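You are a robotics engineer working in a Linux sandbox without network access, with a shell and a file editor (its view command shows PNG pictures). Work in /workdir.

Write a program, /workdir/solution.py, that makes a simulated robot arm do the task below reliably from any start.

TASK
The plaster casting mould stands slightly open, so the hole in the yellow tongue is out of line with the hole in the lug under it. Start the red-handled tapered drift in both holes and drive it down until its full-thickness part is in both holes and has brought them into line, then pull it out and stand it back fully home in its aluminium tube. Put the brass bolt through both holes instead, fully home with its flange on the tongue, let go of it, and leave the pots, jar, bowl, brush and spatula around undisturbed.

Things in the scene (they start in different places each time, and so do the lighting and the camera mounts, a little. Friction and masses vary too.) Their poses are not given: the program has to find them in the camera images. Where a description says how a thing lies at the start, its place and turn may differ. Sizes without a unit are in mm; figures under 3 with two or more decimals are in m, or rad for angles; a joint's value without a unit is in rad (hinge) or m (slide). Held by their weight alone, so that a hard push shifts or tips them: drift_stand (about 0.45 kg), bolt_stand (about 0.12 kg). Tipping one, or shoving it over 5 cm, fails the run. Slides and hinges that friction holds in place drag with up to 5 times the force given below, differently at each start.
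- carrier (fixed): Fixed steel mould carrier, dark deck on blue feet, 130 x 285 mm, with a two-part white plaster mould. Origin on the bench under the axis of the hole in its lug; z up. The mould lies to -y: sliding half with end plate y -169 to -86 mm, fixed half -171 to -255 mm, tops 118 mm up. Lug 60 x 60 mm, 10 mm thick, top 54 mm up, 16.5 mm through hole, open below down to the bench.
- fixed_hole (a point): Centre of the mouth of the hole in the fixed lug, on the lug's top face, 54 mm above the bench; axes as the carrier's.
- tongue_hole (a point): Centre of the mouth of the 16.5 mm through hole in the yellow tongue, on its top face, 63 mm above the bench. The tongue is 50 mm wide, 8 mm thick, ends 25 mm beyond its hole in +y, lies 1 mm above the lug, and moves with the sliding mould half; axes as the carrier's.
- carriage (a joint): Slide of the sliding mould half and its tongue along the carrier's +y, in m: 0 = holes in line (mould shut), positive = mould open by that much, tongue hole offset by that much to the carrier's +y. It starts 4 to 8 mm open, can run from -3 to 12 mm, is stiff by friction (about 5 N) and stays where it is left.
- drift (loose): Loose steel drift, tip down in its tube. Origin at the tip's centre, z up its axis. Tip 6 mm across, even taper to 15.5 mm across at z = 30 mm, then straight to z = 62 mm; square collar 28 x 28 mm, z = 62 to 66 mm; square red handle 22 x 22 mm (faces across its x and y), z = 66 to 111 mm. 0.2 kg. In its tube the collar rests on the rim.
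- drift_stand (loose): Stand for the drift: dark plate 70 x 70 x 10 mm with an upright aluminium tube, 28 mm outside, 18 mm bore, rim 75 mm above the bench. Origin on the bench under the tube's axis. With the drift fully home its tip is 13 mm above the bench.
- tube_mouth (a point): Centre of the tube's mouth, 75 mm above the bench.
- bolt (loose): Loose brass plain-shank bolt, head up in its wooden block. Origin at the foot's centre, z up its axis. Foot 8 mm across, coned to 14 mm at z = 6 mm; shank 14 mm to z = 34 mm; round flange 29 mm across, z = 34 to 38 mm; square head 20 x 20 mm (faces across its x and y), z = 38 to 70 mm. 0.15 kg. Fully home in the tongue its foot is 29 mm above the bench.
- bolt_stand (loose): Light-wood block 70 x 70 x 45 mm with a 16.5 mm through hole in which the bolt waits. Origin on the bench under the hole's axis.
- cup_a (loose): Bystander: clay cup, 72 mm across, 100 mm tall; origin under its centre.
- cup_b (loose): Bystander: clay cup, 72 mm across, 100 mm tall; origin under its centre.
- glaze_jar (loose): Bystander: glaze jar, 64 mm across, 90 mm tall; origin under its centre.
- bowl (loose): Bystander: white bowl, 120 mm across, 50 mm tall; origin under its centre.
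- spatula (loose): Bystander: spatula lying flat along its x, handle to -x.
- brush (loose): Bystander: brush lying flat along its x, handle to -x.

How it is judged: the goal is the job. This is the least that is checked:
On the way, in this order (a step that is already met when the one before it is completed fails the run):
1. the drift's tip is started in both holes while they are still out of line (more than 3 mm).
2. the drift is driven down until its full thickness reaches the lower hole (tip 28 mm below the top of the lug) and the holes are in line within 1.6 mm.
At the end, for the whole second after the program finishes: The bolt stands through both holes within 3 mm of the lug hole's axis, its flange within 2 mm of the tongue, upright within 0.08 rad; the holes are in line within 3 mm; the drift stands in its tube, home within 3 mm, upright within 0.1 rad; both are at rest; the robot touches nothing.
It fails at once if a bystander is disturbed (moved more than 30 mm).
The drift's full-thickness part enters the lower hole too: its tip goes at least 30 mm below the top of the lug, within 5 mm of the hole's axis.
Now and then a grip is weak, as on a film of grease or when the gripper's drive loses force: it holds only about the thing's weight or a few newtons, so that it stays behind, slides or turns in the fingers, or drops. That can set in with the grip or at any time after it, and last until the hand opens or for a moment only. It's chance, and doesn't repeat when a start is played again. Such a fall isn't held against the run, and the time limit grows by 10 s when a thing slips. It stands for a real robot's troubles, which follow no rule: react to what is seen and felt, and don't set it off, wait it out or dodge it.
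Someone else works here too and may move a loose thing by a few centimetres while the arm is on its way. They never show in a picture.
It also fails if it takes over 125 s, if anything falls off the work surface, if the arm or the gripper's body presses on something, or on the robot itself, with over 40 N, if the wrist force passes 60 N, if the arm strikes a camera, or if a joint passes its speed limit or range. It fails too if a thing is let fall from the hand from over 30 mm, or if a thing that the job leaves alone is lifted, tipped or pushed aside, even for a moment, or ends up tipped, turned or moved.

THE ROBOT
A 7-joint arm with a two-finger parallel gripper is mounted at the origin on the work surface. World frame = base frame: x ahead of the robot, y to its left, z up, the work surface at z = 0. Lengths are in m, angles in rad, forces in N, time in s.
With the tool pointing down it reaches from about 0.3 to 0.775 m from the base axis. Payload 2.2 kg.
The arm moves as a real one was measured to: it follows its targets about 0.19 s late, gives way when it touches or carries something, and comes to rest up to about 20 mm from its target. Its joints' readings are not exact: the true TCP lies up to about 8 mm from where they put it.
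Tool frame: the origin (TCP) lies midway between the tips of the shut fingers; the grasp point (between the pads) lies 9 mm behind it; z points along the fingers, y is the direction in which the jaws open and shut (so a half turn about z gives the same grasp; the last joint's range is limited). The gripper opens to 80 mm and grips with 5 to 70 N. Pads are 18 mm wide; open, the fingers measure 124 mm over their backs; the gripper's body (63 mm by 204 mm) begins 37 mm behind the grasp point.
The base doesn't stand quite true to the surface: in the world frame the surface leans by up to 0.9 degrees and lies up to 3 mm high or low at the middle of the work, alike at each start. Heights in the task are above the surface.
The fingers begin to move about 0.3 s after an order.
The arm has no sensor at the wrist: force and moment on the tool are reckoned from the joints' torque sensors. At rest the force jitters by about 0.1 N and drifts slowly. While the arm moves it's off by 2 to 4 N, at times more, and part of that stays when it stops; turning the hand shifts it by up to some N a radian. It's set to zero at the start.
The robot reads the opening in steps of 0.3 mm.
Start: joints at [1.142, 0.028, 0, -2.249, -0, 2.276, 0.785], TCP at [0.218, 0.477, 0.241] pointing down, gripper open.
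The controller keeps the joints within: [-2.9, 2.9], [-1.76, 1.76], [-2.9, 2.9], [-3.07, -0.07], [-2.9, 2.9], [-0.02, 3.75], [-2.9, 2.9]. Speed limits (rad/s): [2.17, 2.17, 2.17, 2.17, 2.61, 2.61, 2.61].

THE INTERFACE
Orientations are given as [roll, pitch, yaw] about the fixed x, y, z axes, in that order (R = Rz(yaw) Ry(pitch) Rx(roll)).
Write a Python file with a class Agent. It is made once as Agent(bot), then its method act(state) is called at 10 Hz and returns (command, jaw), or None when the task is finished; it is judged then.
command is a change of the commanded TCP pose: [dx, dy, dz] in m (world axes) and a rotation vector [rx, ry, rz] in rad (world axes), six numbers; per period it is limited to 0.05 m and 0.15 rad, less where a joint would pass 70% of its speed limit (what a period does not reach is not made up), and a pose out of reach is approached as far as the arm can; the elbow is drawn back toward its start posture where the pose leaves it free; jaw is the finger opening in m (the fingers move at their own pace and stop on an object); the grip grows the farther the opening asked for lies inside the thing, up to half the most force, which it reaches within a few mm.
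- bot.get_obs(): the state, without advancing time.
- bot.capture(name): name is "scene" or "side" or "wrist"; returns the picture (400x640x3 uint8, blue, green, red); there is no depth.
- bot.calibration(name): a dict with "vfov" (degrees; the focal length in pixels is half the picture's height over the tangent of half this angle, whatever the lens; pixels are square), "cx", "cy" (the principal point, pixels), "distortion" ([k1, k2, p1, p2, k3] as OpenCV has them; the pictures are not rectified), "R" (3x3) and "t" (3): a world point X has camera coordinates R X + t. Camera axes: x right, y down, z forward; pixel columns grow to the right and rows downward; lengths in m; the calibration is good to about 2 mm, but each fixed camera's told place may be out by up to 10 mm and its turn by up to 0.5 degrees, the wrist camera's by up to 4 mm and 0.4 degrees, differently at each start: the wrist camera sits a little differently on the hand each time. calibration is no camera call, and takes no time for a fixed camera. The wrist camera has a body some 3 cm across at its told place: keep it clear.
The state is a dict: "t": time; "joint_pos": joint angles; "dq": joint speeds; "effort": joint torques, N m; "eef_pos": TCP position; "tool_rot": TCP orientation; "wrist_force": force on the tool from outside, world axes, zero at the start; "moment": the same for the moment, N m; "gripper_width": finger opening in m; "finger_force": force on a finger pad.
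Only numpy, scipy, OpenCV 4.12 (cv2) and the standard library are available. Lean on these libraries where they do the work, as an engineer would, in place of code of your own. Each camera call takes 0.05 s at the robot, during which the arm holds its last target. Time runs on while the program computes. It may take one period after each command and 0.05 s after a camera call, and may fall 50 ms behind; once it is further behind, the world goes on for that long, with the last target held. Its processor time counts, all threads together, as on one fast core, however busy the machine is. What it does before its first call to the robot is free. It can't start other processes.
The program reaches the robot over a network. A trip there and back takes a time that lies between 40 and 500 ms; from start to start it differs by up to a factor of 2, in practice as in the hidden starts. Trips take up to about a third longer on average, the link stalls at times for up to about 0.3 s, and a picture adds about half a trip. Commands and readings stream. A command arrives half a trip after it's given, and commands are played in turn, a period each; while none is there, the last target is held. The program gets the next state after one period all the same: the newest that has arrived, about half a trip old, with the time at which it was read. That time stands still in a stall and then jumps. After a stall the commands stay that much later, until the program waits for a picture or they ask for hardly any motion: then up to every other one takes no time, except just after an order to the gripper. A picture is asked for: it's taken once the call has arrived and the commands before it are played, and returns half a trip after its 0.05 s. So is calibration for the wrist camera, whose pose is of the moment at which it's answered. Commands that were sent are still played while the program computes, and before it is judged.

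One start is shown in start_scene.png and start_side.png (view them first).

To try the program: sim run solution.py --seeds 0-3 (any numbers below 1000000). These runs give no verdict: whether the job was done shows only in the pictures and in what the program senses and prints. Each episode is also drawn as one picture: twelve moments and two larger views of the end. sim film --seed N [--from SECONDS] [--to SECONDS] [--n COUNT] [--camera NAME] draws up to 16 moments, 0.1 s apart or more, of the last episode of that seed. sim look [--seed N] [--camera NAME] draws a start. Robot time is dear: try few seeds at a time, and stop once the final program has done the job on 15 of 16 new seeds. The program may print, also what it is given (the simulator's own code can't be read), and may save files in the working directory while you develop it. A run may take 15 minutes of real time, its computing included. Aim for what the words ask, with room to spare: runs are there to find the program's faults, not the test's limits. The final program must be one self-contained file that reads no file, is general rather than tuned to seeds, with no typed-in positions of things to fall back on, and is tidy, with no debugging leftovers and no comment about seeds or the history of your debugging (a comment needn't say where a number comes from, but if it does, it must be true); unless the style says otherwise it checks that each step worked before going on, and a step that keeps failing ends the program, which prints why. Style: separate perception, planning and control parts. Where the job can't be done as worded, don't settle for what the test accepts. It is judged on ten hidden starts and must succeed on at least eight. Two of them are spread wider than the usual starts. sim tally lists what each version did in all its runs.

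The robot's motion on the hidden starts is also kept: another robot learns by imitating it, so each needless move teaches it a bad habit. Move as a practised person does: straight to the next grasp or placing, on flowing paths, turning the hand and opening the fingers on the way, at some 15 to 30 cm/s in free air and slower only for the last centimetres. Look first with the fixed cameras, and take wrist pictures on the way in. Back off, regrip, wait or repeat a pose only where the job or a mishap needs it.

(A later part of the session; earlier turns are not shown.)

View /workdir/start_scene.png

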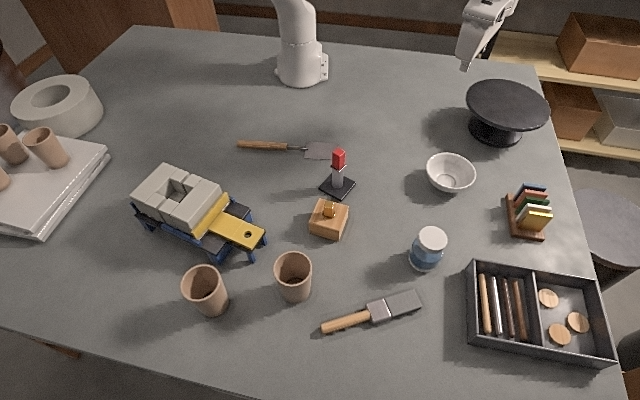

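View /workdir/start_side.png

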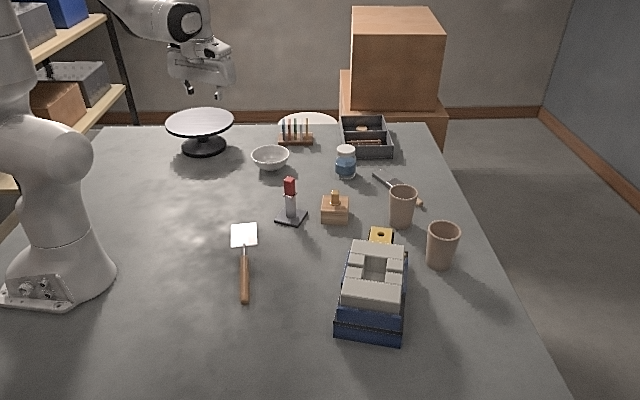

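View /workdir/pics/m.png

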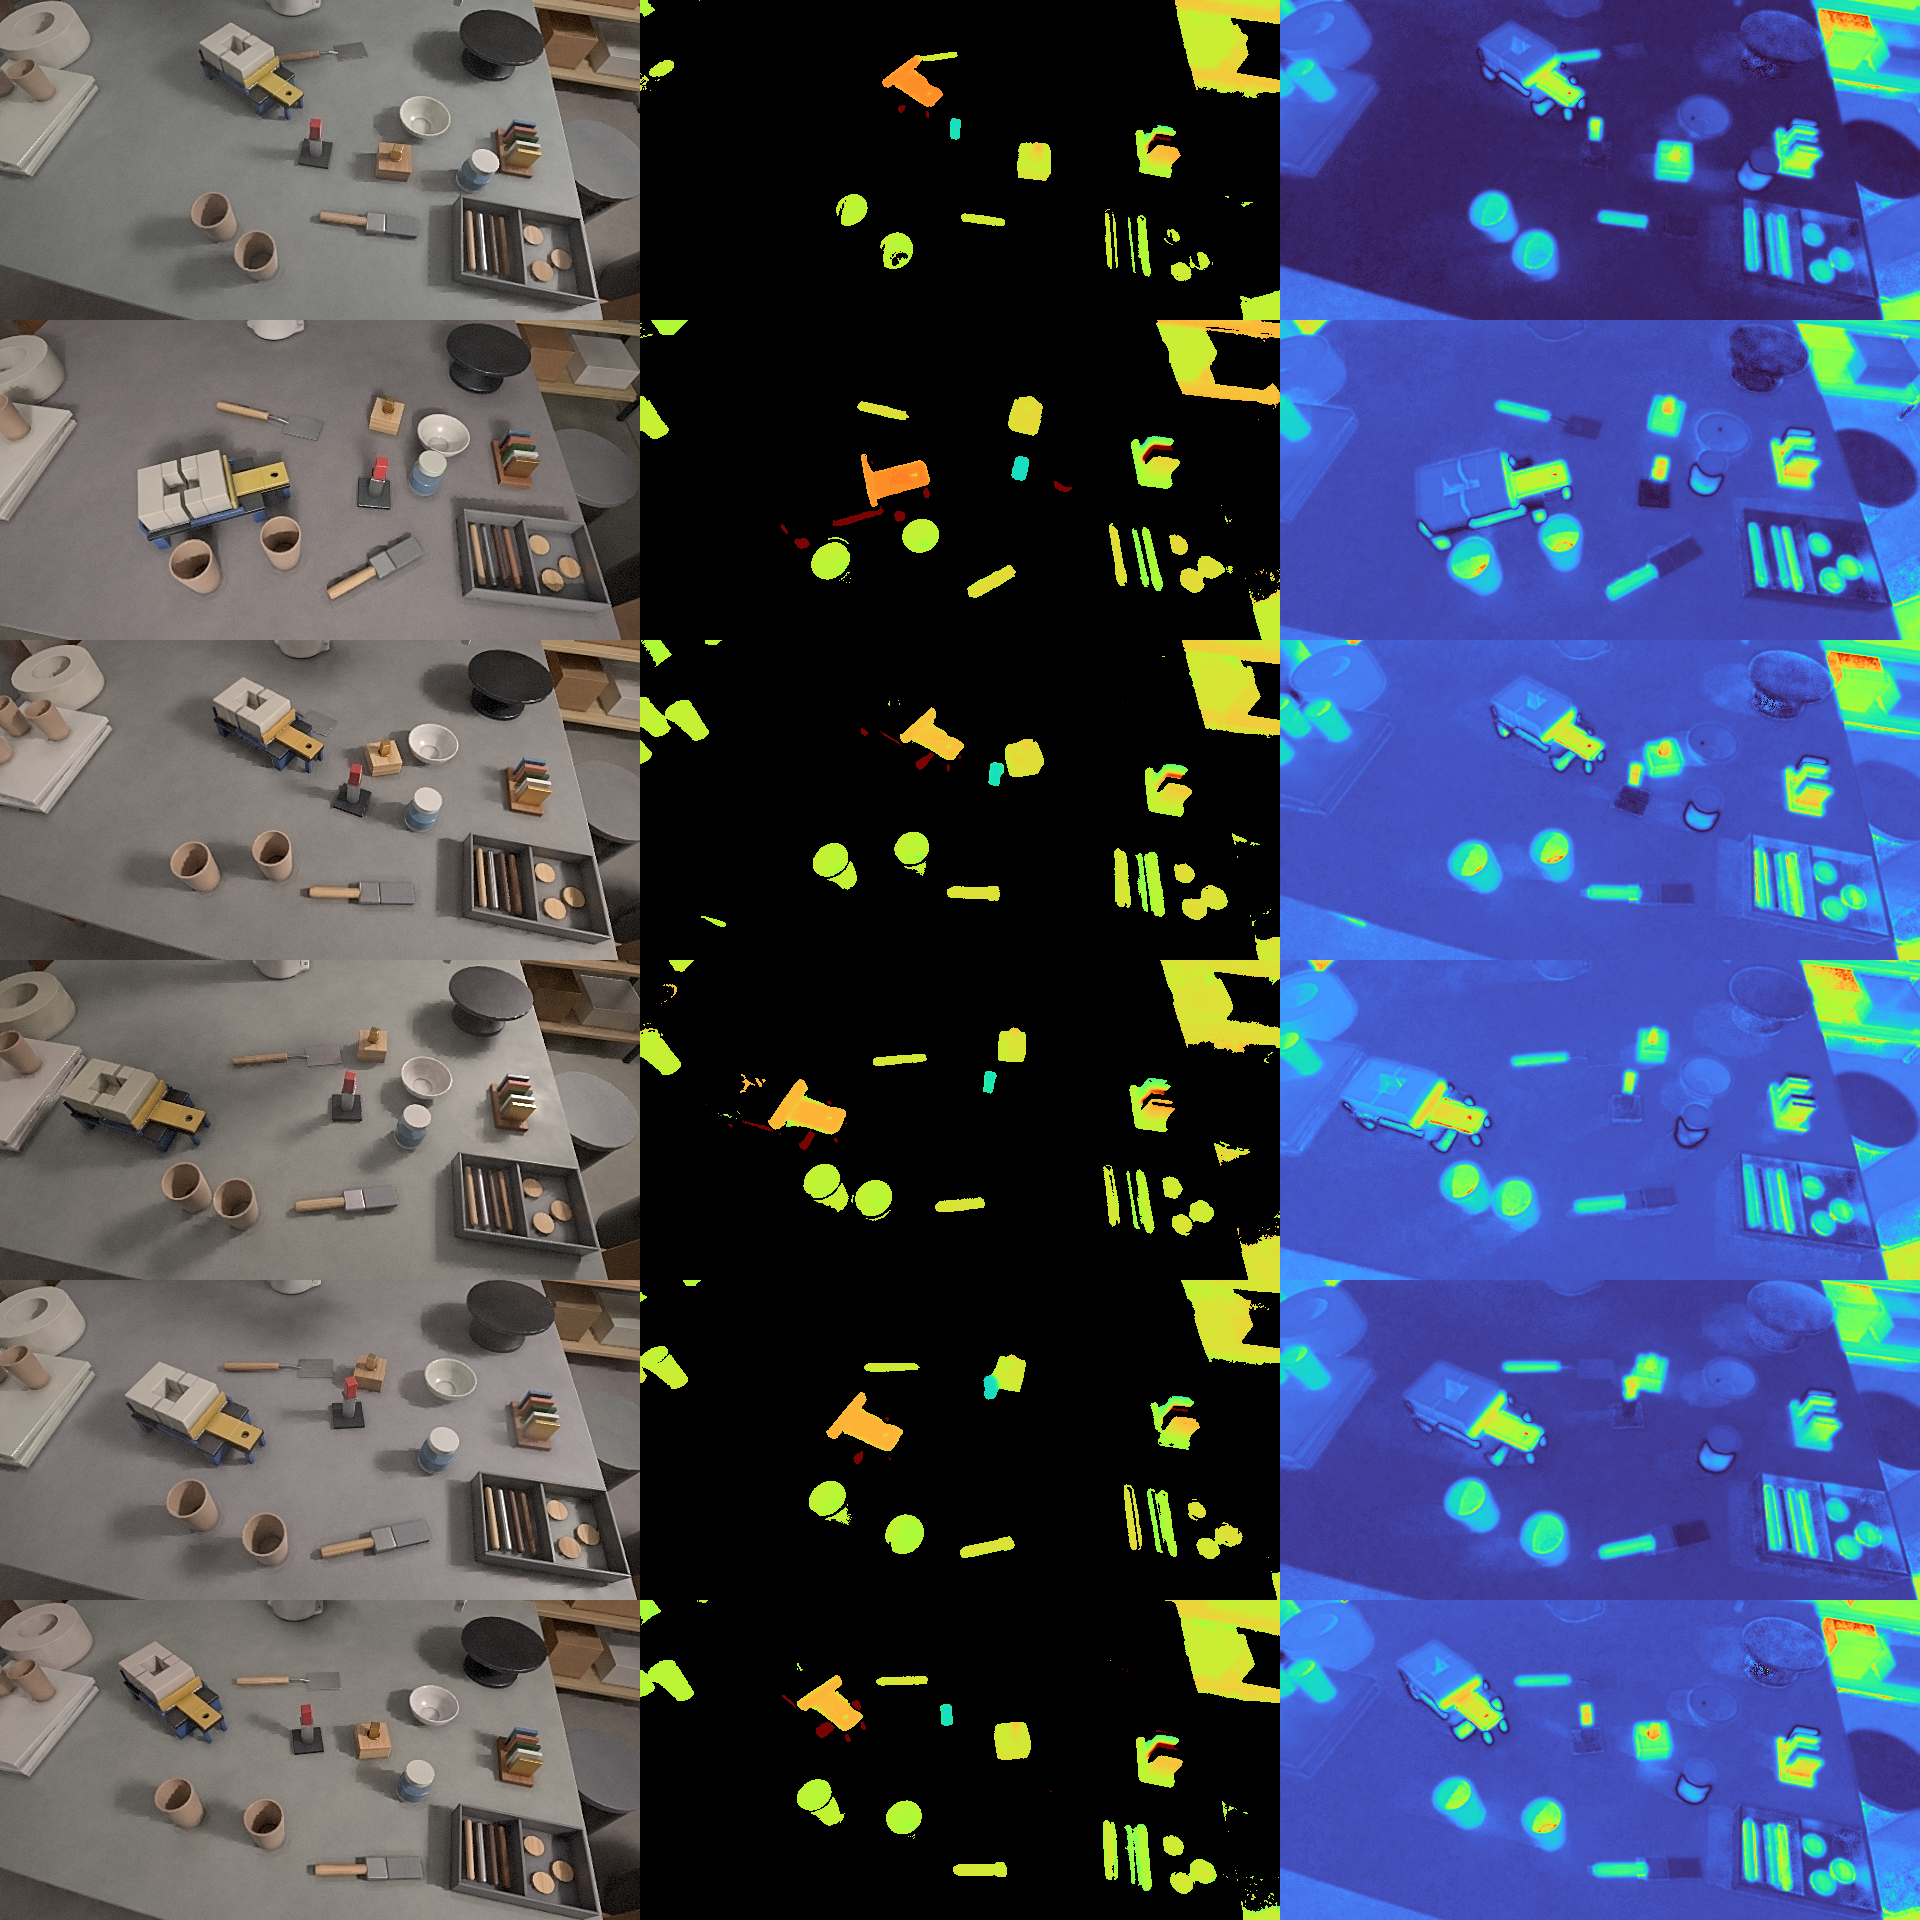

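```bash
cd /workdir; cat > dev/probe1.py <<'E'
import numpy as np, cv2, pickle, os
from scipy.spatial.transform import Rotation as Rot
def KD(c):
    f=200/np.tan(np.radians(c['vfov'])/2); return np.array([[f,0,c['cx']],[0,f,c['cy']],[0,0,1]]),np.array(c['distortion'])
def back(c,uv,z):
    K,D=KD(c); n=cv2.undistortPoints(np.array(uv,float).reshape(-1,1,2),K,D).reshape(-1,2)
    R=np.array(c['R']);o=-R.T@c['t']; d=np.c_[n,np.ones(len(n))]@R
    return o+d*((z-o[2])/d[:,2])[:,None]
def coarse(im,c):
    f=cv2.GaussianBlur(im,(0,0),.8).astype(np.float32); m=np.median(f[100:330,100:480].reshape(-1,3),0); f*=m.mean()/m
    h=cv2.cvtColor(f/255,cv2.COLOR_BGR2HSV); hue=(h[...,0]+180)%360-180; out={}
    for name,mask,z in (('red',(abs(hue)<12)&(h[...,1]>.35),.105),('yel',(hue>38)&(hue<60)&(h[...,1]>.4),.063),('wood',(hue>22)&(hue<42)&(h[...,1]>.28),.035)):
        n,l,s,ce=cv2.connectedComponentsWithStats(cv2.morphologyEx(mask.astype(np.uint8),cv2.MORPH_OPEN,np.ones((5,5))))
        best=None
        for i in range(1,n):
            p=back(c,ce[i],z)[0]
            if not(.25<p[0]<.7 and -.3<p[1]<.33):continue
            if name=='wood' and np.linalg.norm(p-out['yel'])<.07: continue
            if best is None or s[i,4]>best[0]: best=(s[i,4],p,i)
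        out[name]=best[1]
        if name=='yel':
            P=back(c,np.argwhere(l==best[2])[:,::-1],z); 
            ys=np.linspace(-1,1,81); sc=[]
            far=P[np.argsort(P[:,1])[-len(P)//6:]].mean(0); d=far-P.mean(0); out['cyaw']=np.arctan2(-d[0],d[1]); out['hole']=far-.012*d/np.linalg.norm(d)
    return out
class Agent:
    def __init__(s,bot): s.bot=bot; s.g=None; s.log=[]; s.pics=[]
    def act(s,st):
        s.st=st
        if s.g is None: s.g=s.run()
        r=next(s.g,None)
        s.log.append((st,s.p.copy(),s.yaw))
        if r is None:
            k=len([f for f in os.listdir('/workdir/data') if f.startswith('p1')])
            pickle.dump(dict(log=s.log,pics=s.pics,o=s.o),open('/workdir/data/p1_%02d.pk'%k,'wb'))
        return r
    def move(s,p,yaw,T,hold=0):
        p0=s.p.copy();y0=s.yaw;n=int(T*10)
        for i in range(1,n+1):
            u=i/n;u=u*u*(3-2*u);q=p0+(p-p0)*u;y=y0+(yaw-y0)*u
            c=np.r_[q-s.p,0,0,y-s.yaw];s.p=q;s.yaw=y
            yield c,s.jaw
        for i in range(hold): yield np.zeros(6),s.jaw
    def pic(s,n):
        a=s.bot.get_obs(); im=s.bot.capture('wrist'); b=s.bot.get_obs(); c=s.bot.calibration('wrist'); s.pics.append((n,im,a,b,c,s.bot.get_obs()))
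    def run(s):
        s.p=s.st['eef_pos'].copy(); s.yaw=s.st['tool_rot'][2]; s.jaw=.08
        o=s.o=coarse(s.bot.capture('scene'),s.bot.calibration('scene')); print(o)
        s.pic('start'); s.jaw=.05
        yield from s.move(np.r_[o['red'][:2],.16],.6,2.2,8); s.pic('drift')
        for d in ([.002,0,0],[0,.002,0],[0,0,-.002],[-.004,0,0],[0,-.004,0]):
            yield from s.move(s.p+d,s.yaw,.1,7)
        yield from s.move(np.r_[o['hole'][:2],.17],o['cyaw'],1.5,8); s.pic('tongue')
        yield from s.move(np.r_[o['hole'][:2],.13],o['cyaw']+1.57,1.6,8); s.pic('tongue2')
        yield from s.move(np.r_[o['hole'][:2],.18],o['cyaw']+1.57,.6)
        yield from s.move(np.r_[o['wood'][:2],.18],.8,1.5)
        yield from s.move(np.r_[o['wood'][:2],.135],.8,.6,8); s.pic('bolt')
E
sim run dev/probe1.py --seeds 0-3
cat > dev/m3.py <<'E'
import pickle,glob,cv2,numpy as np
D=[pickle.load(open(f,'rb')) for f in sorted(glob.glob('data/p1*'))]
cv2.imwrite('pics/m.png',np.vstack([np.hstack([p[1][:,80:600] for p in d['pics'][1:]]) for d in D]))
np.set_printoptions(precision=1,suppress=True,linewidth=200)
for st,p,y in D[0]['log']:
    print('%.2f'%st['t'],p*1e3,(st['eef_pos']-p)*1e3,np.r_[(st['tool_rot'][0])%(2*np.pi)-np.pi,st['tool_rot'][1],st['tool_rot'][2]-y]*1e3,st['wrist_force'],'%.1f'%(st['gripper_width']*1e3))
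E
python3 dev/m3.py; python3 -c "import matplotlib"
```

View /workdir/pics/m.png

```text
seed 0: stopped at 0.44 s: the program stopped with an error, or used up its computing time (0.44 s)
  peaks (forces smoothed over 0.04 s; joint_speed as a share of its limit): {'wrist_N': 0.06, 'joint_speed': 0.0}
  printed:
    Traceback (most recent call last):
      File "/workdir/dev/probe1.py", line 31, in act
        r=next(s.g,None)
      File "/workdir/dev/probe1.py", line 48, in run
        o=s.o=coarse(s.bot.capture('scene'),s.bot.calibration('scene')); print(o)
              ~~~~~~^^^^^^^^^^^^^^^^^^^^^^^^^^^^^^^^^^^^^^^^^^^^^^^^^^^
      File "/workdir/dev/probe1.py", line 20, in coarse
        out[name]=best[1]
                  ~~~~^^^
    TypeError: 'NoneType' object is not subscriptable
seed 1: stopped at 0.66 s: the program stopped with an error, or used up its computing time (0.66 s)
  peaks (forces smoothed over 0.04 s; joint_speed as a share of its limit): {'wrist_N': 0.06, 'joint_speed': 0.0}
  printed:
    Traceback (most recent call last):
      File "/workdir/dev/probe1.py", line 31, in act
        r=next(s.g,None)
      File "/workdir/dev/probe1.py", line 48, in run
        o=s.o=coarse(s.bot.capture('scene'),s.bot.calibration('scene')); print(o)
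              ~~~~~~^^^^^^^^^^^^^^^^^^^^^^^^^^^^^^^^^^^^^^^^^^^^^^^^^^^
      File "/workdir/dev/probe1.py", line 20, in coarse
        out[name]=best[1]
                  ~~~~^^^
    TypeError: 'NoneType' object is not subscriptable
seed 2: stopped at 0.73 s: the program stopped with an error, or used up its computing time (0.73 s)
  peaks (forces smoothed over 0.04 s; joint_speed as a share of its limit): {'wrist_N': 0.06, 'joint_speed': 0.0}
  printed:
    Traceback (most recent call last):
      File "/workdir/dev/probe1.py", line 31, in act
        r=next(s.g,None)
      File "/workdir/dev/probe1.py", line 48, in run
        o=s.o=coarse(s.bot.capture('scene'),s.bot.calibration('scene')); print(o)
              ~~~~~~^^^^^^^^^^^^^^^^^^^^^^^^^^^^^^^^^^^^^^^^^^^^^^^^^^^
      File "/workdir/dev/probe1.py", line 20, in coarse
        out[name]=best[1]
                  ~~~~^^^
    TypeError: 'NoneType' object is not subscriptable
seed 3: ran (21.27 s)
  peaks (forces smoothed over 0.04 s; joint_speed as a share of its limit): {'wrist_N': 0.82, 'joint_speed': 0.56}
  printed:
    {'red': array([0.53886049, 0.16567028, 0.105     ]), 'yel': array([0.44428949, 0.02902886, 0.063     ]), 'cyaw': np.float64(0.04054798575576434), 'hole': array([0.44332926, 0.04954957, 0.063     ]), 'wood': array([0.64163287, 0.20226569, 0.035     ])}
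seed 3 drawn, picture: /workdir/pics/film_18_3.png
4 run
0.00 [220.  475.2 236.9] [-1.9  1.9  0.5] [0.  7.2 3.3] [0. 0. 0.] 80.6
1.30 [225.6 469.8 235.5] [-7.5  7.3  1.8] [ 0.   7.1 12.6] [-0.3 -0.2 -0.1] 80.6
1.39 [234.4 461.3 233.4] [-16.3  15.8   3.9] [ 0.   7.2 27.5] [-0.2 -0.1 -0.1] 80.6
1.50 [246.1 450.  230.6] [-27.9  27.1   6.8] [-0.   7.2 47.2] [-0.2 -0.3 -0.1] 80.6
1.60 [260.3 436.2 227.2] [-42.2  40.9  10.2] [ 0.   7.2 71.3] [-0.2 -0.2 -0. ] 80.6
1.71 [276.7 420.2 223.2] [-58.4  56.8  14.1] [-0.   7.2 98.7] [-1.  -0.3 -0.3] 80.6
1.80 [294.9 402.6 218.8] [-75.1  73.8  18.5] [ -0.1   7.2 126.2] [-1.1 -1.  -1.1] 80.6
1.90 [314.5 383.5 214.1] [-89.7  89.8  22.6] [ -0.4   8.8 148.4] [-2.3  0.6 -1.2] 75.9
2.00 [335.2 363.4 209.1] [-101.5  102.9   25.1] [ -0.7  14.5 164.4] [-2.1  0.1 -0.6] 66.3
2.11 [356.7 342.6 203.9] [-108.7  112.5   25.9] [ -1.1  19.4 177.3] [-2.4 -0.1 -0.4] 55.6
2.21 [378.5 321.4 198.7] [-114.1  120.4   26.1] [ -1.4  21.9 189.4] [-1.4  0.4 -1.9] 50.6
2.30 [400.3 300.2 193.4] [-119.2  127.1   26.6] [ -1.5  23.4 200.6] [-1.8  0.6 -1.3] 50.0
2.40 [421.7 279.4 188.2] [-121.3  129.9   26.8] [ -1.7  24.  206.2] [-0.4 -0.7 -2.4] 50.0
2.50 [442.5 259.3 183.2] [-122.4  130.7   27.4] [ -1.8  24.  209.5] [-0.7  1.1 -0.6] 50.0
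2.60 [462.1 240.2 178.5] [-122.2  129.3   28.2] [ -2.2  22.9 209.3] [-0.1  1.2 -0.8] 50.0
2.71 [480.3 222.5 174.1] [-118.5  122.9   29.2] [ -2.8  20.5 202.4] [-1.5  0.9 -1.4] 50.0
2.78 [496.7 206.6 170.2] [-119.6  121.5   31.3] [ -3.6  18.4 203.7] [-1.1 -0.8 -1.1] 50.0
2.91 [510.9 192.8 166.7] [-108.3  106.    30.6] [ -6.9  15.1 184.2] [-1.2  0.1 -2.1] 50.0
2.99 [522.6 181.5 163.9] [-104.6   97.9   29.1] [ -8.2  13.7 175. ] [-0.3 -0.2 -0. ] 50.0
3.10 [531.4 172.9 161.8] [-94.3  82.8  25.2] [ -7.3  13.3 152.6] [-0.9 -0.8 -0.1] 50.0
3.20 [536.9 167.5 160.5] [-82.2  68.7  21.8] [ -6.1  13.2 128.9] [ 0.   0.3 -0.4] 50.0
3.30 [538.9 165.7 160. ] [-66.8  53.1  18.1] [ -5.3  13.2 101.2] [-0.8 -0.9 -1.3] 50.0
3.40 [538.9 165.7 160. ] [-50.7  37.6  14.2] [-5.2 13.5 73.2] [-1.7 -1.6 -0.7] 50.0
3.50 [538.9 165.7 160. ] [-36.2  24.1  10.3] [-5.8 13.4 48.6] [-0.3 -1.5 -2. ] 50.0
3.61 [538.9 165.7 160. ] [-22.9  11.9   6.5] [-7.4 13.1 26.5] [-1.1  0.3 -1.8] 50.0
3.71 [538.9 165.7 160. ] [-13.3   3.1   3.6] [-9.7 13.2 10.8] [-1.6  0.3 -1.1] 50.0
3.80 [538.9 165.7 160. ] [-7.1 -2.4  1.5] [-12.3  13.6   1.1] [-0.8 -0.1 -1.5] 50.0
3.90 [538.9 165.7 160. ] [-3.5 -4.7  0.1] [-13.3  13.7  -3.9] [-0.9 -0.7 -1.2] 50.0
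4.01 [538.9 165.7 160. ] [-2.5 -3.9 -0.6] [-11.7  13.2  -3.5] [-0.2 -0.4 -1.3] 50.0
4.10 [538.9 165.7 160. ] [-2.6 -2.4 -0.6] [-9.6 12.3 -1.6] [-1.5 -1.5  0.2] 50.0
4.18 [540.9 165.7 160. ] [-4.7 -1.4 -0.7] [-7.8 11.6 -0.5] [-0.2 -1.5 -1.2] 50.0
5.16 [540.9 165.7 160. ] [-4.5 -0.3 -1.3] [ 3.   8.8 -1.9] [-1.4 -1.5 -0.8] 50.0
5.26 [540.9 165.7 160. ] [-4.5 -0.3 -1.3] [ 3.   8.8 -2. ] [-1.4 -1.4 -0.9] 50.0
5.35 [540.9 165.7 160. ] [-4.5 -0.3 -1.3] [ 2.9  8.8 -2. ] [-1.3 -1.4 -0.9] 50.0
5.46 [540.9 165.7 160. ] [-4.5 -0.3 -1.3] [ 2.9  8.8 -2. ] [-1.4 -1.4 -0.8] 50.0
5.54 [540.9 165.7 160. ] [-4.3 -0.2 -1.1] [ 3.2  8.3 -1.9] [-1.1 -1.3 -1.5] 50.0
5.65 [540.9 165.7 160. ] [-3.6  0.1 -0.6] [ 4.2  6.5 -2.2] [ 0.  -1.3 -2. ] 50.0
5.75 [540.9 165.7 160. ] [-3.2  0.2 -0.4] [ 5.6  5.3 -2.7] [ 0.3 -1.6 -1. ] 50.0
5.84 [540.9 167.7 160. ] [-3.  -1.9 -0.4] [ 6.3  5.  -2.2] [ 0.2 -1.8 -1.1] 50.0
5.96 [540.9 167.7 160. ] [-3.  -2.  -0.5] [ 6.8  5.1 -0.9] [ 0.3 -1.7 -1.9] 50.0
6.06 [540.9 167.7 160. ] [-2.9 -2.  -0.6] [7.1 5.2 0.2] [-0.1 -0.7 -1.3] 50.0
6.14 [540.9 167.7 160. ] [-2.9 -2.  -0.7] [7.3 5.3 1.3] [-0.1 -0.4 -1.4] 50.0
6.26 [540.9 167.7 160. ] [-2.9 -2.  -0.7] [7.6 5.3 2.8] [ 0.  -0.7 -0.7] 50.0
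6.35 [540.9 167.7 160. ] [-2.9 -1.8 -0.7] [7.9 5.2 4.2] [-0.2 -0.8 -1.2] 50.0
6.44 [540.9 167.7 160. ] [-2.9 -1.  -0.6] [8.3 4.7 6.4] [-0.4 -1.2 -0.4] 50.0
6.54 [540.9 167.7 160. ] [-2.9 -0.2 -0.6] [8.6 4.4 8.7] [-0.3 -1.1 -0.2] 50.0
6.65 [540.9 167.7 158. ] [-2.9  0.   1.4] [ 8.9  4.4 10.3] [-0.1 -0.7  0.2] 50.0
6.75 [540.9 167.7 158. ] [-2.9 -0.1  1.4] [ 9.   4.4 11.2] [-0.2 -0.8  0.2] 50.0
6.85 [540.9 167.7 158. ] [-2.8 -0.3  1.3] [ 9.2  4.4 11.9] [-1.  -1.  -0.3] 50.0
6.95 [540.9 167.7 158. ] [-2.8 -0.4  1.3] [ 9.3  4.5 12.7] [-1.1 -0.9 -0.6] 50.0
7.05 [540.9 167.7 158. ] [-2.7 -0.4  1.3] [ 9.5  4.5 13.6] [-1.  -1.3 -0.3] 50.0
7.15 [540.9 167.7 158. ] [-2.8 -0.5  1.1] [ 9.8  4.6 14.3] [-0.8 -1.5 -0.5] 50.0
7.24 [540.9 167.7 158. ] [-2.9 -0.5  0.8] [10.3  5.1 15.1] [ 0.1 -1.6 -0.7] 50.0
7.32 [540.9 167.7 158. ] [-2.9 -0.5  0.6] [10.6  5.5 15.6] [-0.8 -1.5 -1. ] 50.0
7.46 [536.9 167.7 158. ] [ 1.  -0.6  0.3] [10.8  6.  16.3] [-1.1 -1.6 -1.1] 50.0
7.56 [536.9 167.7 158. ] [ 1.  -0.6  0.2] [10.9  6.1 16.5] [-0.7 -1.7 -1.2] 50.0
7.64 [536.9 167.7 158. ] [ 0.9 -0.6  0.2] [10.9  6.3 16.5] [-0.7 -1.8 -1.1] 50.0
7.76 [536.9 167.7 158. ] [ 0.9 -0.6  0.1] [11.   6.4 16.5] [-0.6 -1.6 -0.9] 50.0
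7.85 [536.9 167.7 158. ] [ 0.9 -0.6  0.1] [11.   6.5 16.5] [-0.5 -1.6 -1. ] 50.0
7.95 [536.9 167.7 158. ] [ 0.8 -0.5  0. ] [10.9  6.6 16.4] [-0.1 -1.7 -0.8] 50.0
8.05 [536.9 167.7 158. ] [ 0.7  0.  -0. ] [10.7  6.8 16.3] [-0.1 -1.7 -0.6] 50.0
8.15 [536.9 167.7 158. ] [ 0.5  0.5 -0.1] [10.7  6.9 16.5] [-0.4 -2.  -1.4] 50.0
8.25 [536.9 163.7 158. ] [ 0.4  4.7 -0.1] [10.7  7.  16.6] [-0.2 -2.3 -1.7] 50.0
8.36 [536.9 163.7 158. ] [ 0.5  4.6 -0.1] [10.7  7.1 16.5] [-0.2 -2.4 -1.4] 50.0
8.45 [536.9 163.7 158. ] [ 0.5  4.5 -0.2] [10.8  7.1 16.5] [-0.4 -2.4 -1.6] 50.0
8.56 [536.9 163.7 158. ] [ 0.5  4.4 -0.2] [10.8  7.2 16.5] [-0.4 -2.1 -2. ] 50.0
8.65 [536.9 163.7 158. ] [ 0.5  4.4 -0.2] [10.8  7.2 16.4] [-0.2 -1.9 -2. ] 50.0
8.76 [536.9 163.7 158. ] [ 0.7  3.8 -0.2] [10.7  7.3 16. ] [-0.5 -0.4 -1.9] 50.0
8.85 [536.9 163.7 158. ] [ 1.1  2.3 -0.2] [10.3  7.5 14. ] [-0.1 -0.1 -2.1] 50.0
8.94 [536.9 163.7 158. ] [ 1.5  0.9 -0.2] [10.   7.6 12.2] [-0.1  0.3 -1.6] 50.0
9.05 [535.7 162.2 158.2] [ 2.9  1.8 -0.4] [10.1  7.6 18.8] [-0.   0.4 -1.9] 50.0
9.15 [532.3 158.1 158.6] [ 6.2  6.  -0.9] [10.3  7.7 39.4] [-0.4 -0.  -1.4] 50.0
9.24 [527.1 151.8 159.2] [11.3 12.6 -1.6] [10.5  7.6 71.2] [-0.6 -0.2 -1.1] 50.0
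9.35 [520.5 143.7 160.1] [17.9 21.  -2.4] [ 10.6   7.6 111.9] [-1.  -0.1 -1.5] 50.0
9.45 [512.6 134.1 161.1] [25.7 30.6 -3.4] [ 10.7   7.6 159.2] [-1.  -0.3 -1.6] 50.0
9.56 [503.9 123.5 162.2] [34.5 40.9 -4.6] [ 10.9   7.6 210.1] [-0.4 -0.4 -1.3] 50.0
9.65 [494.8 112.3 163.4] [43.8 51.1 -5.9] [ 11.    8.  257.4] [-0.1  0.1 -1.7] 50.0
9.75 [485.4 100.9 164.6] [52.2 59.9 -8.4] [ 11.9  11.5 295.3] [ 0.6 -0.1 -0.9] 50.0
9.85 [476.3  89.7 165.8] [ 58.6  66.3 -11.6] [ 13.1  16.2 321.9] [ 0.2  0.6 -1.7] 50.0
9.95 [467.6  79.1 166.9] [ 62.7  69.9 -14. ] [ 13.4  19.2 336.6] [ 2.1  1.  -0.6] 50.0
10.05 [459.7  69.6 167.9] [ 64.3  70.2 -15. ] [ 12.6  21.4 338.8] [ 0.8  0.  -2.5] 50.0
10.15 [453.1  61.4 168.8] [ 63.2  67.5 -14.6] [ 11.2  23.  328.6] [ 1.1 -0.9 -1.1] 50.0
10.25 [447.9  55.1 169.4] [ 59.7  62.1 -13.5] [  9.6  24.2 306. ] [ 0.6 -1.  -2.2] 50.0
10.35 [444.5  51.  169.8] [ 53.7  54.3 -12.1] [  8.1  25.2 271.2] [ 1.3 -0.5 -2.8] 50.0
10.45 [443.3  49.5 170. ] [ 45.3  44.1 -10.5] [  6.8  26.1 224.2] [ 0.5 -0.2 -1.3] 50.0
10.55 [443.3  49.5 170. ] [36.1 33.1 -8.9] [  5.7  26.8 172.7] [ 1.1 -0.3 -2.9] 50.0
10.65 [443.3  49.5 170. ] [27.4 23.2 -7.5] [  4.8  27.4 125.9] [ 0.8  0.  -3.6] 50.0
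10.76 [443.3  49.5 170. ] [19.2 14.2 -6.1] [ 4.4 27.7 82.7] [ 0.2  0.  -1.8] 50.0
10.85 [443.3  49.5 170. ] [13.5  8.3 -5. ] [ 4.5 27.5 54.3] [ 1. -0. -1.] 50.0
10.95 [443.3  49.5 170. ] [ 9.  4. -4.] [ 4.9 27.  33.3] [ 0.6 -0.3 -3.2] 50.0
11.04 [443.3  49.5 170. ] [ 6.5  2.1 -3.3] [ 5.7 26.2 23.4] [ 0.8 -1.7 -1.8] 50.0
11.16 [443.3  49.5 170. ] [ 5.2  1.3 -2.8] [ 6.2 25.3 18.7] [ 1.4 -0.9 -2. ] 50.0
11.25 [443.3  49.5 170. ] [ 5.1  1.3 -2.8] [ 6.2 25.2 17.6] [ 1.2 -0.7 -2.2] 50.0
11.36 [443.3  49.5 169.6] [ 5.   1.1 -2.4] [ 6.2 25.2 -0.6] [ 1.  -0.6 -2.5] 50.0
12.32 [443.3  49.5 168.3] [ 5.1  0.9 -1.1] [  5.9  25.1 -50.7] [ 0.9 -0.4 -2.9] 50.0
12.43 [443.3  49.5 166.3] [5.1 0.9 0.8] [   5.9   25.1 -128.2] [ 0.8 -0.4 -2.8] 50.0
12.52 [443.3  49.5 163.8] [5.1 0.9 3.4] [   5.9   25.1 -228.6] [ 0.8 -0.3 -2.9] 50.0
12.62 [443.3  49.5 160.7] [5.1 0.9 6.4] [   5.9   25.2 -347.5] [ 0.8 -0.5 -2.9] 50.0
12.71 [443.3  49.5 157.3] [5.  1.1 9.8] [   5.8   25.  -479.5] [ 0.4 -1.1 -2.7] 50.0
12.81 [443.3  49.5 153.7] [ 4.9  1.7 13.2] [   4.    24.3 -612. ] [-0.1 -0.7 -0.5] 50.0
12.93 [443.3  49.5 150. ] [ 4.4  2.6 16.3] [   4.5   22.8 -707.3] [ 1.1 -2.5 -2.2] 50.0
13.03 [443.3  49.5 146.3] [ 3.8  2.6 19.2] [   6.    21.  -782.1] [ 0.8 -0.5 -0.3] 50.0
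13.12 [443.3  49.5 142.7] [ 3.1  2.1 21.6] [   7.7   18.5 -826.9] [ 0.3 -2.3  0.1] 50.0
13.22 [443.3  49.5 139.3] [ 2.4  1.6 23.6] [   9.    15.9 -853.6] [ 1.5 -1.6 -0.5] 50.0
13.32 [443.3  49.5 136.2] [ 1.9  1.2 24.2] [  10.    13.3 -843.2] [ 0.4 -1.4 -0.3] 50.0
13.42 [443.3  49.5 133.7] [ 1.5  0.8 23.5] [  10.8   11.5 -804.7] [-0.1 -1.4 -0.1] 50.0
13.52 [443.3  49.5 131.7] [ 1.4  0.5 21.7] [  11.5   10.3 -738.2] [-0.1  0.2 -0.7] 50.0
13.62 [443.3  49.5 130.4] [ 1.5  0.2 19. ] [  12.4    9.4 -643.7] [0.2 0.3 0.6] 50.0
13.71 [443.3  49.5 130. ] [ 1.5  0.1 15.9] [  13.3    8.7 -532.7] [-0.6 -0.8 -1.4] 50.0
13.80 [443.3  49.5 130. ] [ 1.6  0.  12.6] [  14.3    7.8 -411.4] [-0.3  0.8  0.5] 50.0
13.92 [443.3  49.5 130. ] [1.6 0.1 8.8] [  15.5    6.7 -272.7] [ 0.8 -0.2  0.5] 50.0
14.03 [443.3  49.5 130. ] [1.6 0.1 5.8] [  16.6    5.6 -166. ] [-1.8 -0.1 -0.3] 50.0
14.12 [443.3  49.5 130. ] [1.6 0.3 3.9] [ 17.4   4.7 -96.9] [-0.8 -0.3 -0.6] 50.0
14.22 [443.3  49.5 130. ] [1.6 0.4 2.3] [ 18.2   4.1 -47.8] [ 0.5 -0.5  0.7] 50.0
14.32 [443.3  49.5 130. ] [1.5 0.7 1.5] [ 18.8   3.7 -23.3] [-0.5 -0.8 -0.6] 50.0
14.43 [443.3  49.5 130. ] [1.4 1.1 1.4] [ 19.    3.4 -15.4] [ 0.3 -2.3 -0.2] 50.0
14.52 [443.3  49.5 130. ] [1.4 1.3 1.4] [ 18.9   3.3 -12.8] [-0.8 -0.8 -0.6] 50.0
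14.62 [443.3  49.5 133.7] [ 1.4  1.5 -2.3] [ 18.9   3.2 -11.6] [-1.5 -1.  -0.8] 50.0
15.57 [443.3  49.5 143. ] [  1.4   1.5 -11.6] [ 19.    2.7 -11.2] [-1.7 -1.1 -0.9] 50.0
15.66 [443.3  49.5 155. ] [  1.4   1.5 -23.6] [ 19.    2.7 -11.3] [-1.7 -1.1 -0.9] 50.0
15.76 [443.3  49.5 167. ] [  1.4   1.5 -35.6] [ 19.    2.7 -11.2] [-1.6 -1.1 -0.9] 50.0
15.87 [443.3  49.5 176.3] [  1.4   1.5 -44.9] [ 19.    2.7 -11.3] [-1.6 -1.  -1. ] 50.0
15.97 [443.3  49.5 180. ] [  1.4   1.5 -48.6] [ 19.    2.7 -11.2] [-1.5 -1.1 -0.7] 50.0
16.06 [445.9  51.5 180. ] [ -1.   -0.4 -48.2] [18.2  2.5 -0.9] [-1.5 -1.3 -2.1] 50.0
16.16 [453.  57. 180.] [ -6.7  -5.6 -44.9] [10.9  1.4 28.2] [-0.8 -1.  -2.6] 50.0
16.24 [464.   65.4 180. ] [-16.5 -13.8 -38.7] [ 5.9  0.1 73.1] [-1.2 -0.3 -2.9] 50.0
16.37 [478.1  76.3 180. ] [-29.7 -24.3 -25. ] [  3.5  -1.9 131. ] [-1.  -1.1 -3. ] 50.0
16.45 [494.7  89.1 180. ] [-45.9 -36.9 -15.4] [  0.1  -3.4 198.8] [-1.3 -0.3 -1.8] 50.0
16.56 [513.1 103.3 180. ] [-64.2 -50.8  -6.7] [ -5.6  -5.  274.2] [-0.5 -0.8 -3.5] 50.0
16.65 [532.6 118.3 180. ] [-82.7 -64.9  -3.3] [ -9.7  -5.5 354.1] [-2.3 -1.3 -2.6] 50.0
16.77 [552.4 133.5 180. ] [-98.5 -76.2  -0.8] [-13.7  -5.8 411.6] [-3.4 -2.4 -2.4] 50.0
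16.86 [571.8 148.5 180. ] [-111.   -84.9    1.6] [-17.   -6.2 453.1] [-3.5 -1.4 -1.2] 50.0
16.97 [590.2 162.7 180. ] [-116.5  -88.6    4.1] [-19.9  -7.6 467.6] [-2.3 -1.2 -1.5] 50.0
17.07 [606.8 175.5 180. ] [-117.8  -89.3    5.6] [-20.7 -10.1 468.6] [-1.5 -2.5 -1.8] 50.0
17.16 [621.  186.4 180. ] [-115.8  -87.4    6.2] [-19.7 -12.8 458.8] [-1.5 -2.2 -1.5] 50.0
17.26 [632.  194.8 180. ] [-107.9  -80.7    6.2] [-17.3 -15.4 426.1] [-1.3 -1.8 -1.6] 50.0
17.37 [639.1 200.3 180. ] [-94.  -69.3   5.6] [-14.  -17.3 369.5] [-1.4 -0.9 -1.4] 50.0
17.47 [641.6 202.3 180. ] [-77.4 -55.8   5. ] [-10.6 -18.4 302.8] [-1.5 -1.4 -2. ] 50.0
17.56 [641.6 202.3 176.7] [-60.7 -42.2   7.6] [ -7.6 -18.9 236.2] [-0.8 -1.7 -1.2] 50.0
17.66 [641.6 202.3 168.3] [-43.9 -28.8  15. ] [ -4.9 -18.7 170.5] [-0.5 -1.9 -1.6] 50.0
17.76 [641.6 202.3 157.5] [-29.  -17.9  24.7] [ -3.7 -17.4 114.5] [-0.3 -1.6 -1.8] 50.0
17.87 [641.6 202.3 146.7] [-16.   -8.9  34.1] [ -3.7 -15.9  68.3] [-0.8 -0.8 -1.5] 50.0
17.96 [641.6 202.3 138.3] [-8.  -3.9 41. ] [ -4.1 -15.1  43.7] [-1.3 -1.4 -0.2] 50.0
18.07 [641.6 202.3 135. ] [-2.4 -0.9 42.1] [ -4.4 -15.2  30. ] [-0.5 -1.9 -1.4] 50.0
18.16 [641.6 202.3 135. ] [-0.9 -0.7 38.9] [ -3.5 -13.3  25.7] [ 0.7 -1.7  0.8] 50.0
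18.26 [641.6 202.3 135. ] [-1.8 -1.5 32.9] [ 0.5 -5.6 23.9] [ 0.6 -1.6  1. ] 50.0
18.37 [641.6 202.3 135. ] [-3.6 -2.3 23.7] [ 6.3  4.9 23.1] [ 0.8 -1.1 -0.3] 50.0
18.46 [641.6 202.3 135. ] [-4.  -2.4 14.8] [ 8.4  8.6 22.8] [ 0.4 -0.7 -0.5] 50.0
18.55 [641.6 202.3 135. ] [-4.  -2.4  6.2] [ 9.5 10.6 22.8] [ 0.4 -0.1 -0.2] 50.0
18.67 [641.6 202.3 135. ] [-4.2 -2.5 -1.2] [10.7 12.6 22.7] [-1.5  0.5 -1.1] 50.0
18.77 [641.6 202.3 135. ] [-4.2 -2.5 -3. ] [11.1 13.5 22.7] [-0.4 -0.3 -0.5] 50.0
18.86 [641.6 202.3 135. ] [-3.7 -2.4 -2.4] [10.5 12.3 22.5] [-0.2  0.1 -0.6] 50.0
18.95 [641.6 202.3 135. ] [-3.  -2.2 -1.7] [ 9.6 10.8 22.4] [ 0.2 -1.1 -1.5] 50.0
Traceback (most recent call last):
  File "<string>", line 1, in <module>
    import matplotlib
ModuleNotFoundError: No module named 'matplotlib'
```

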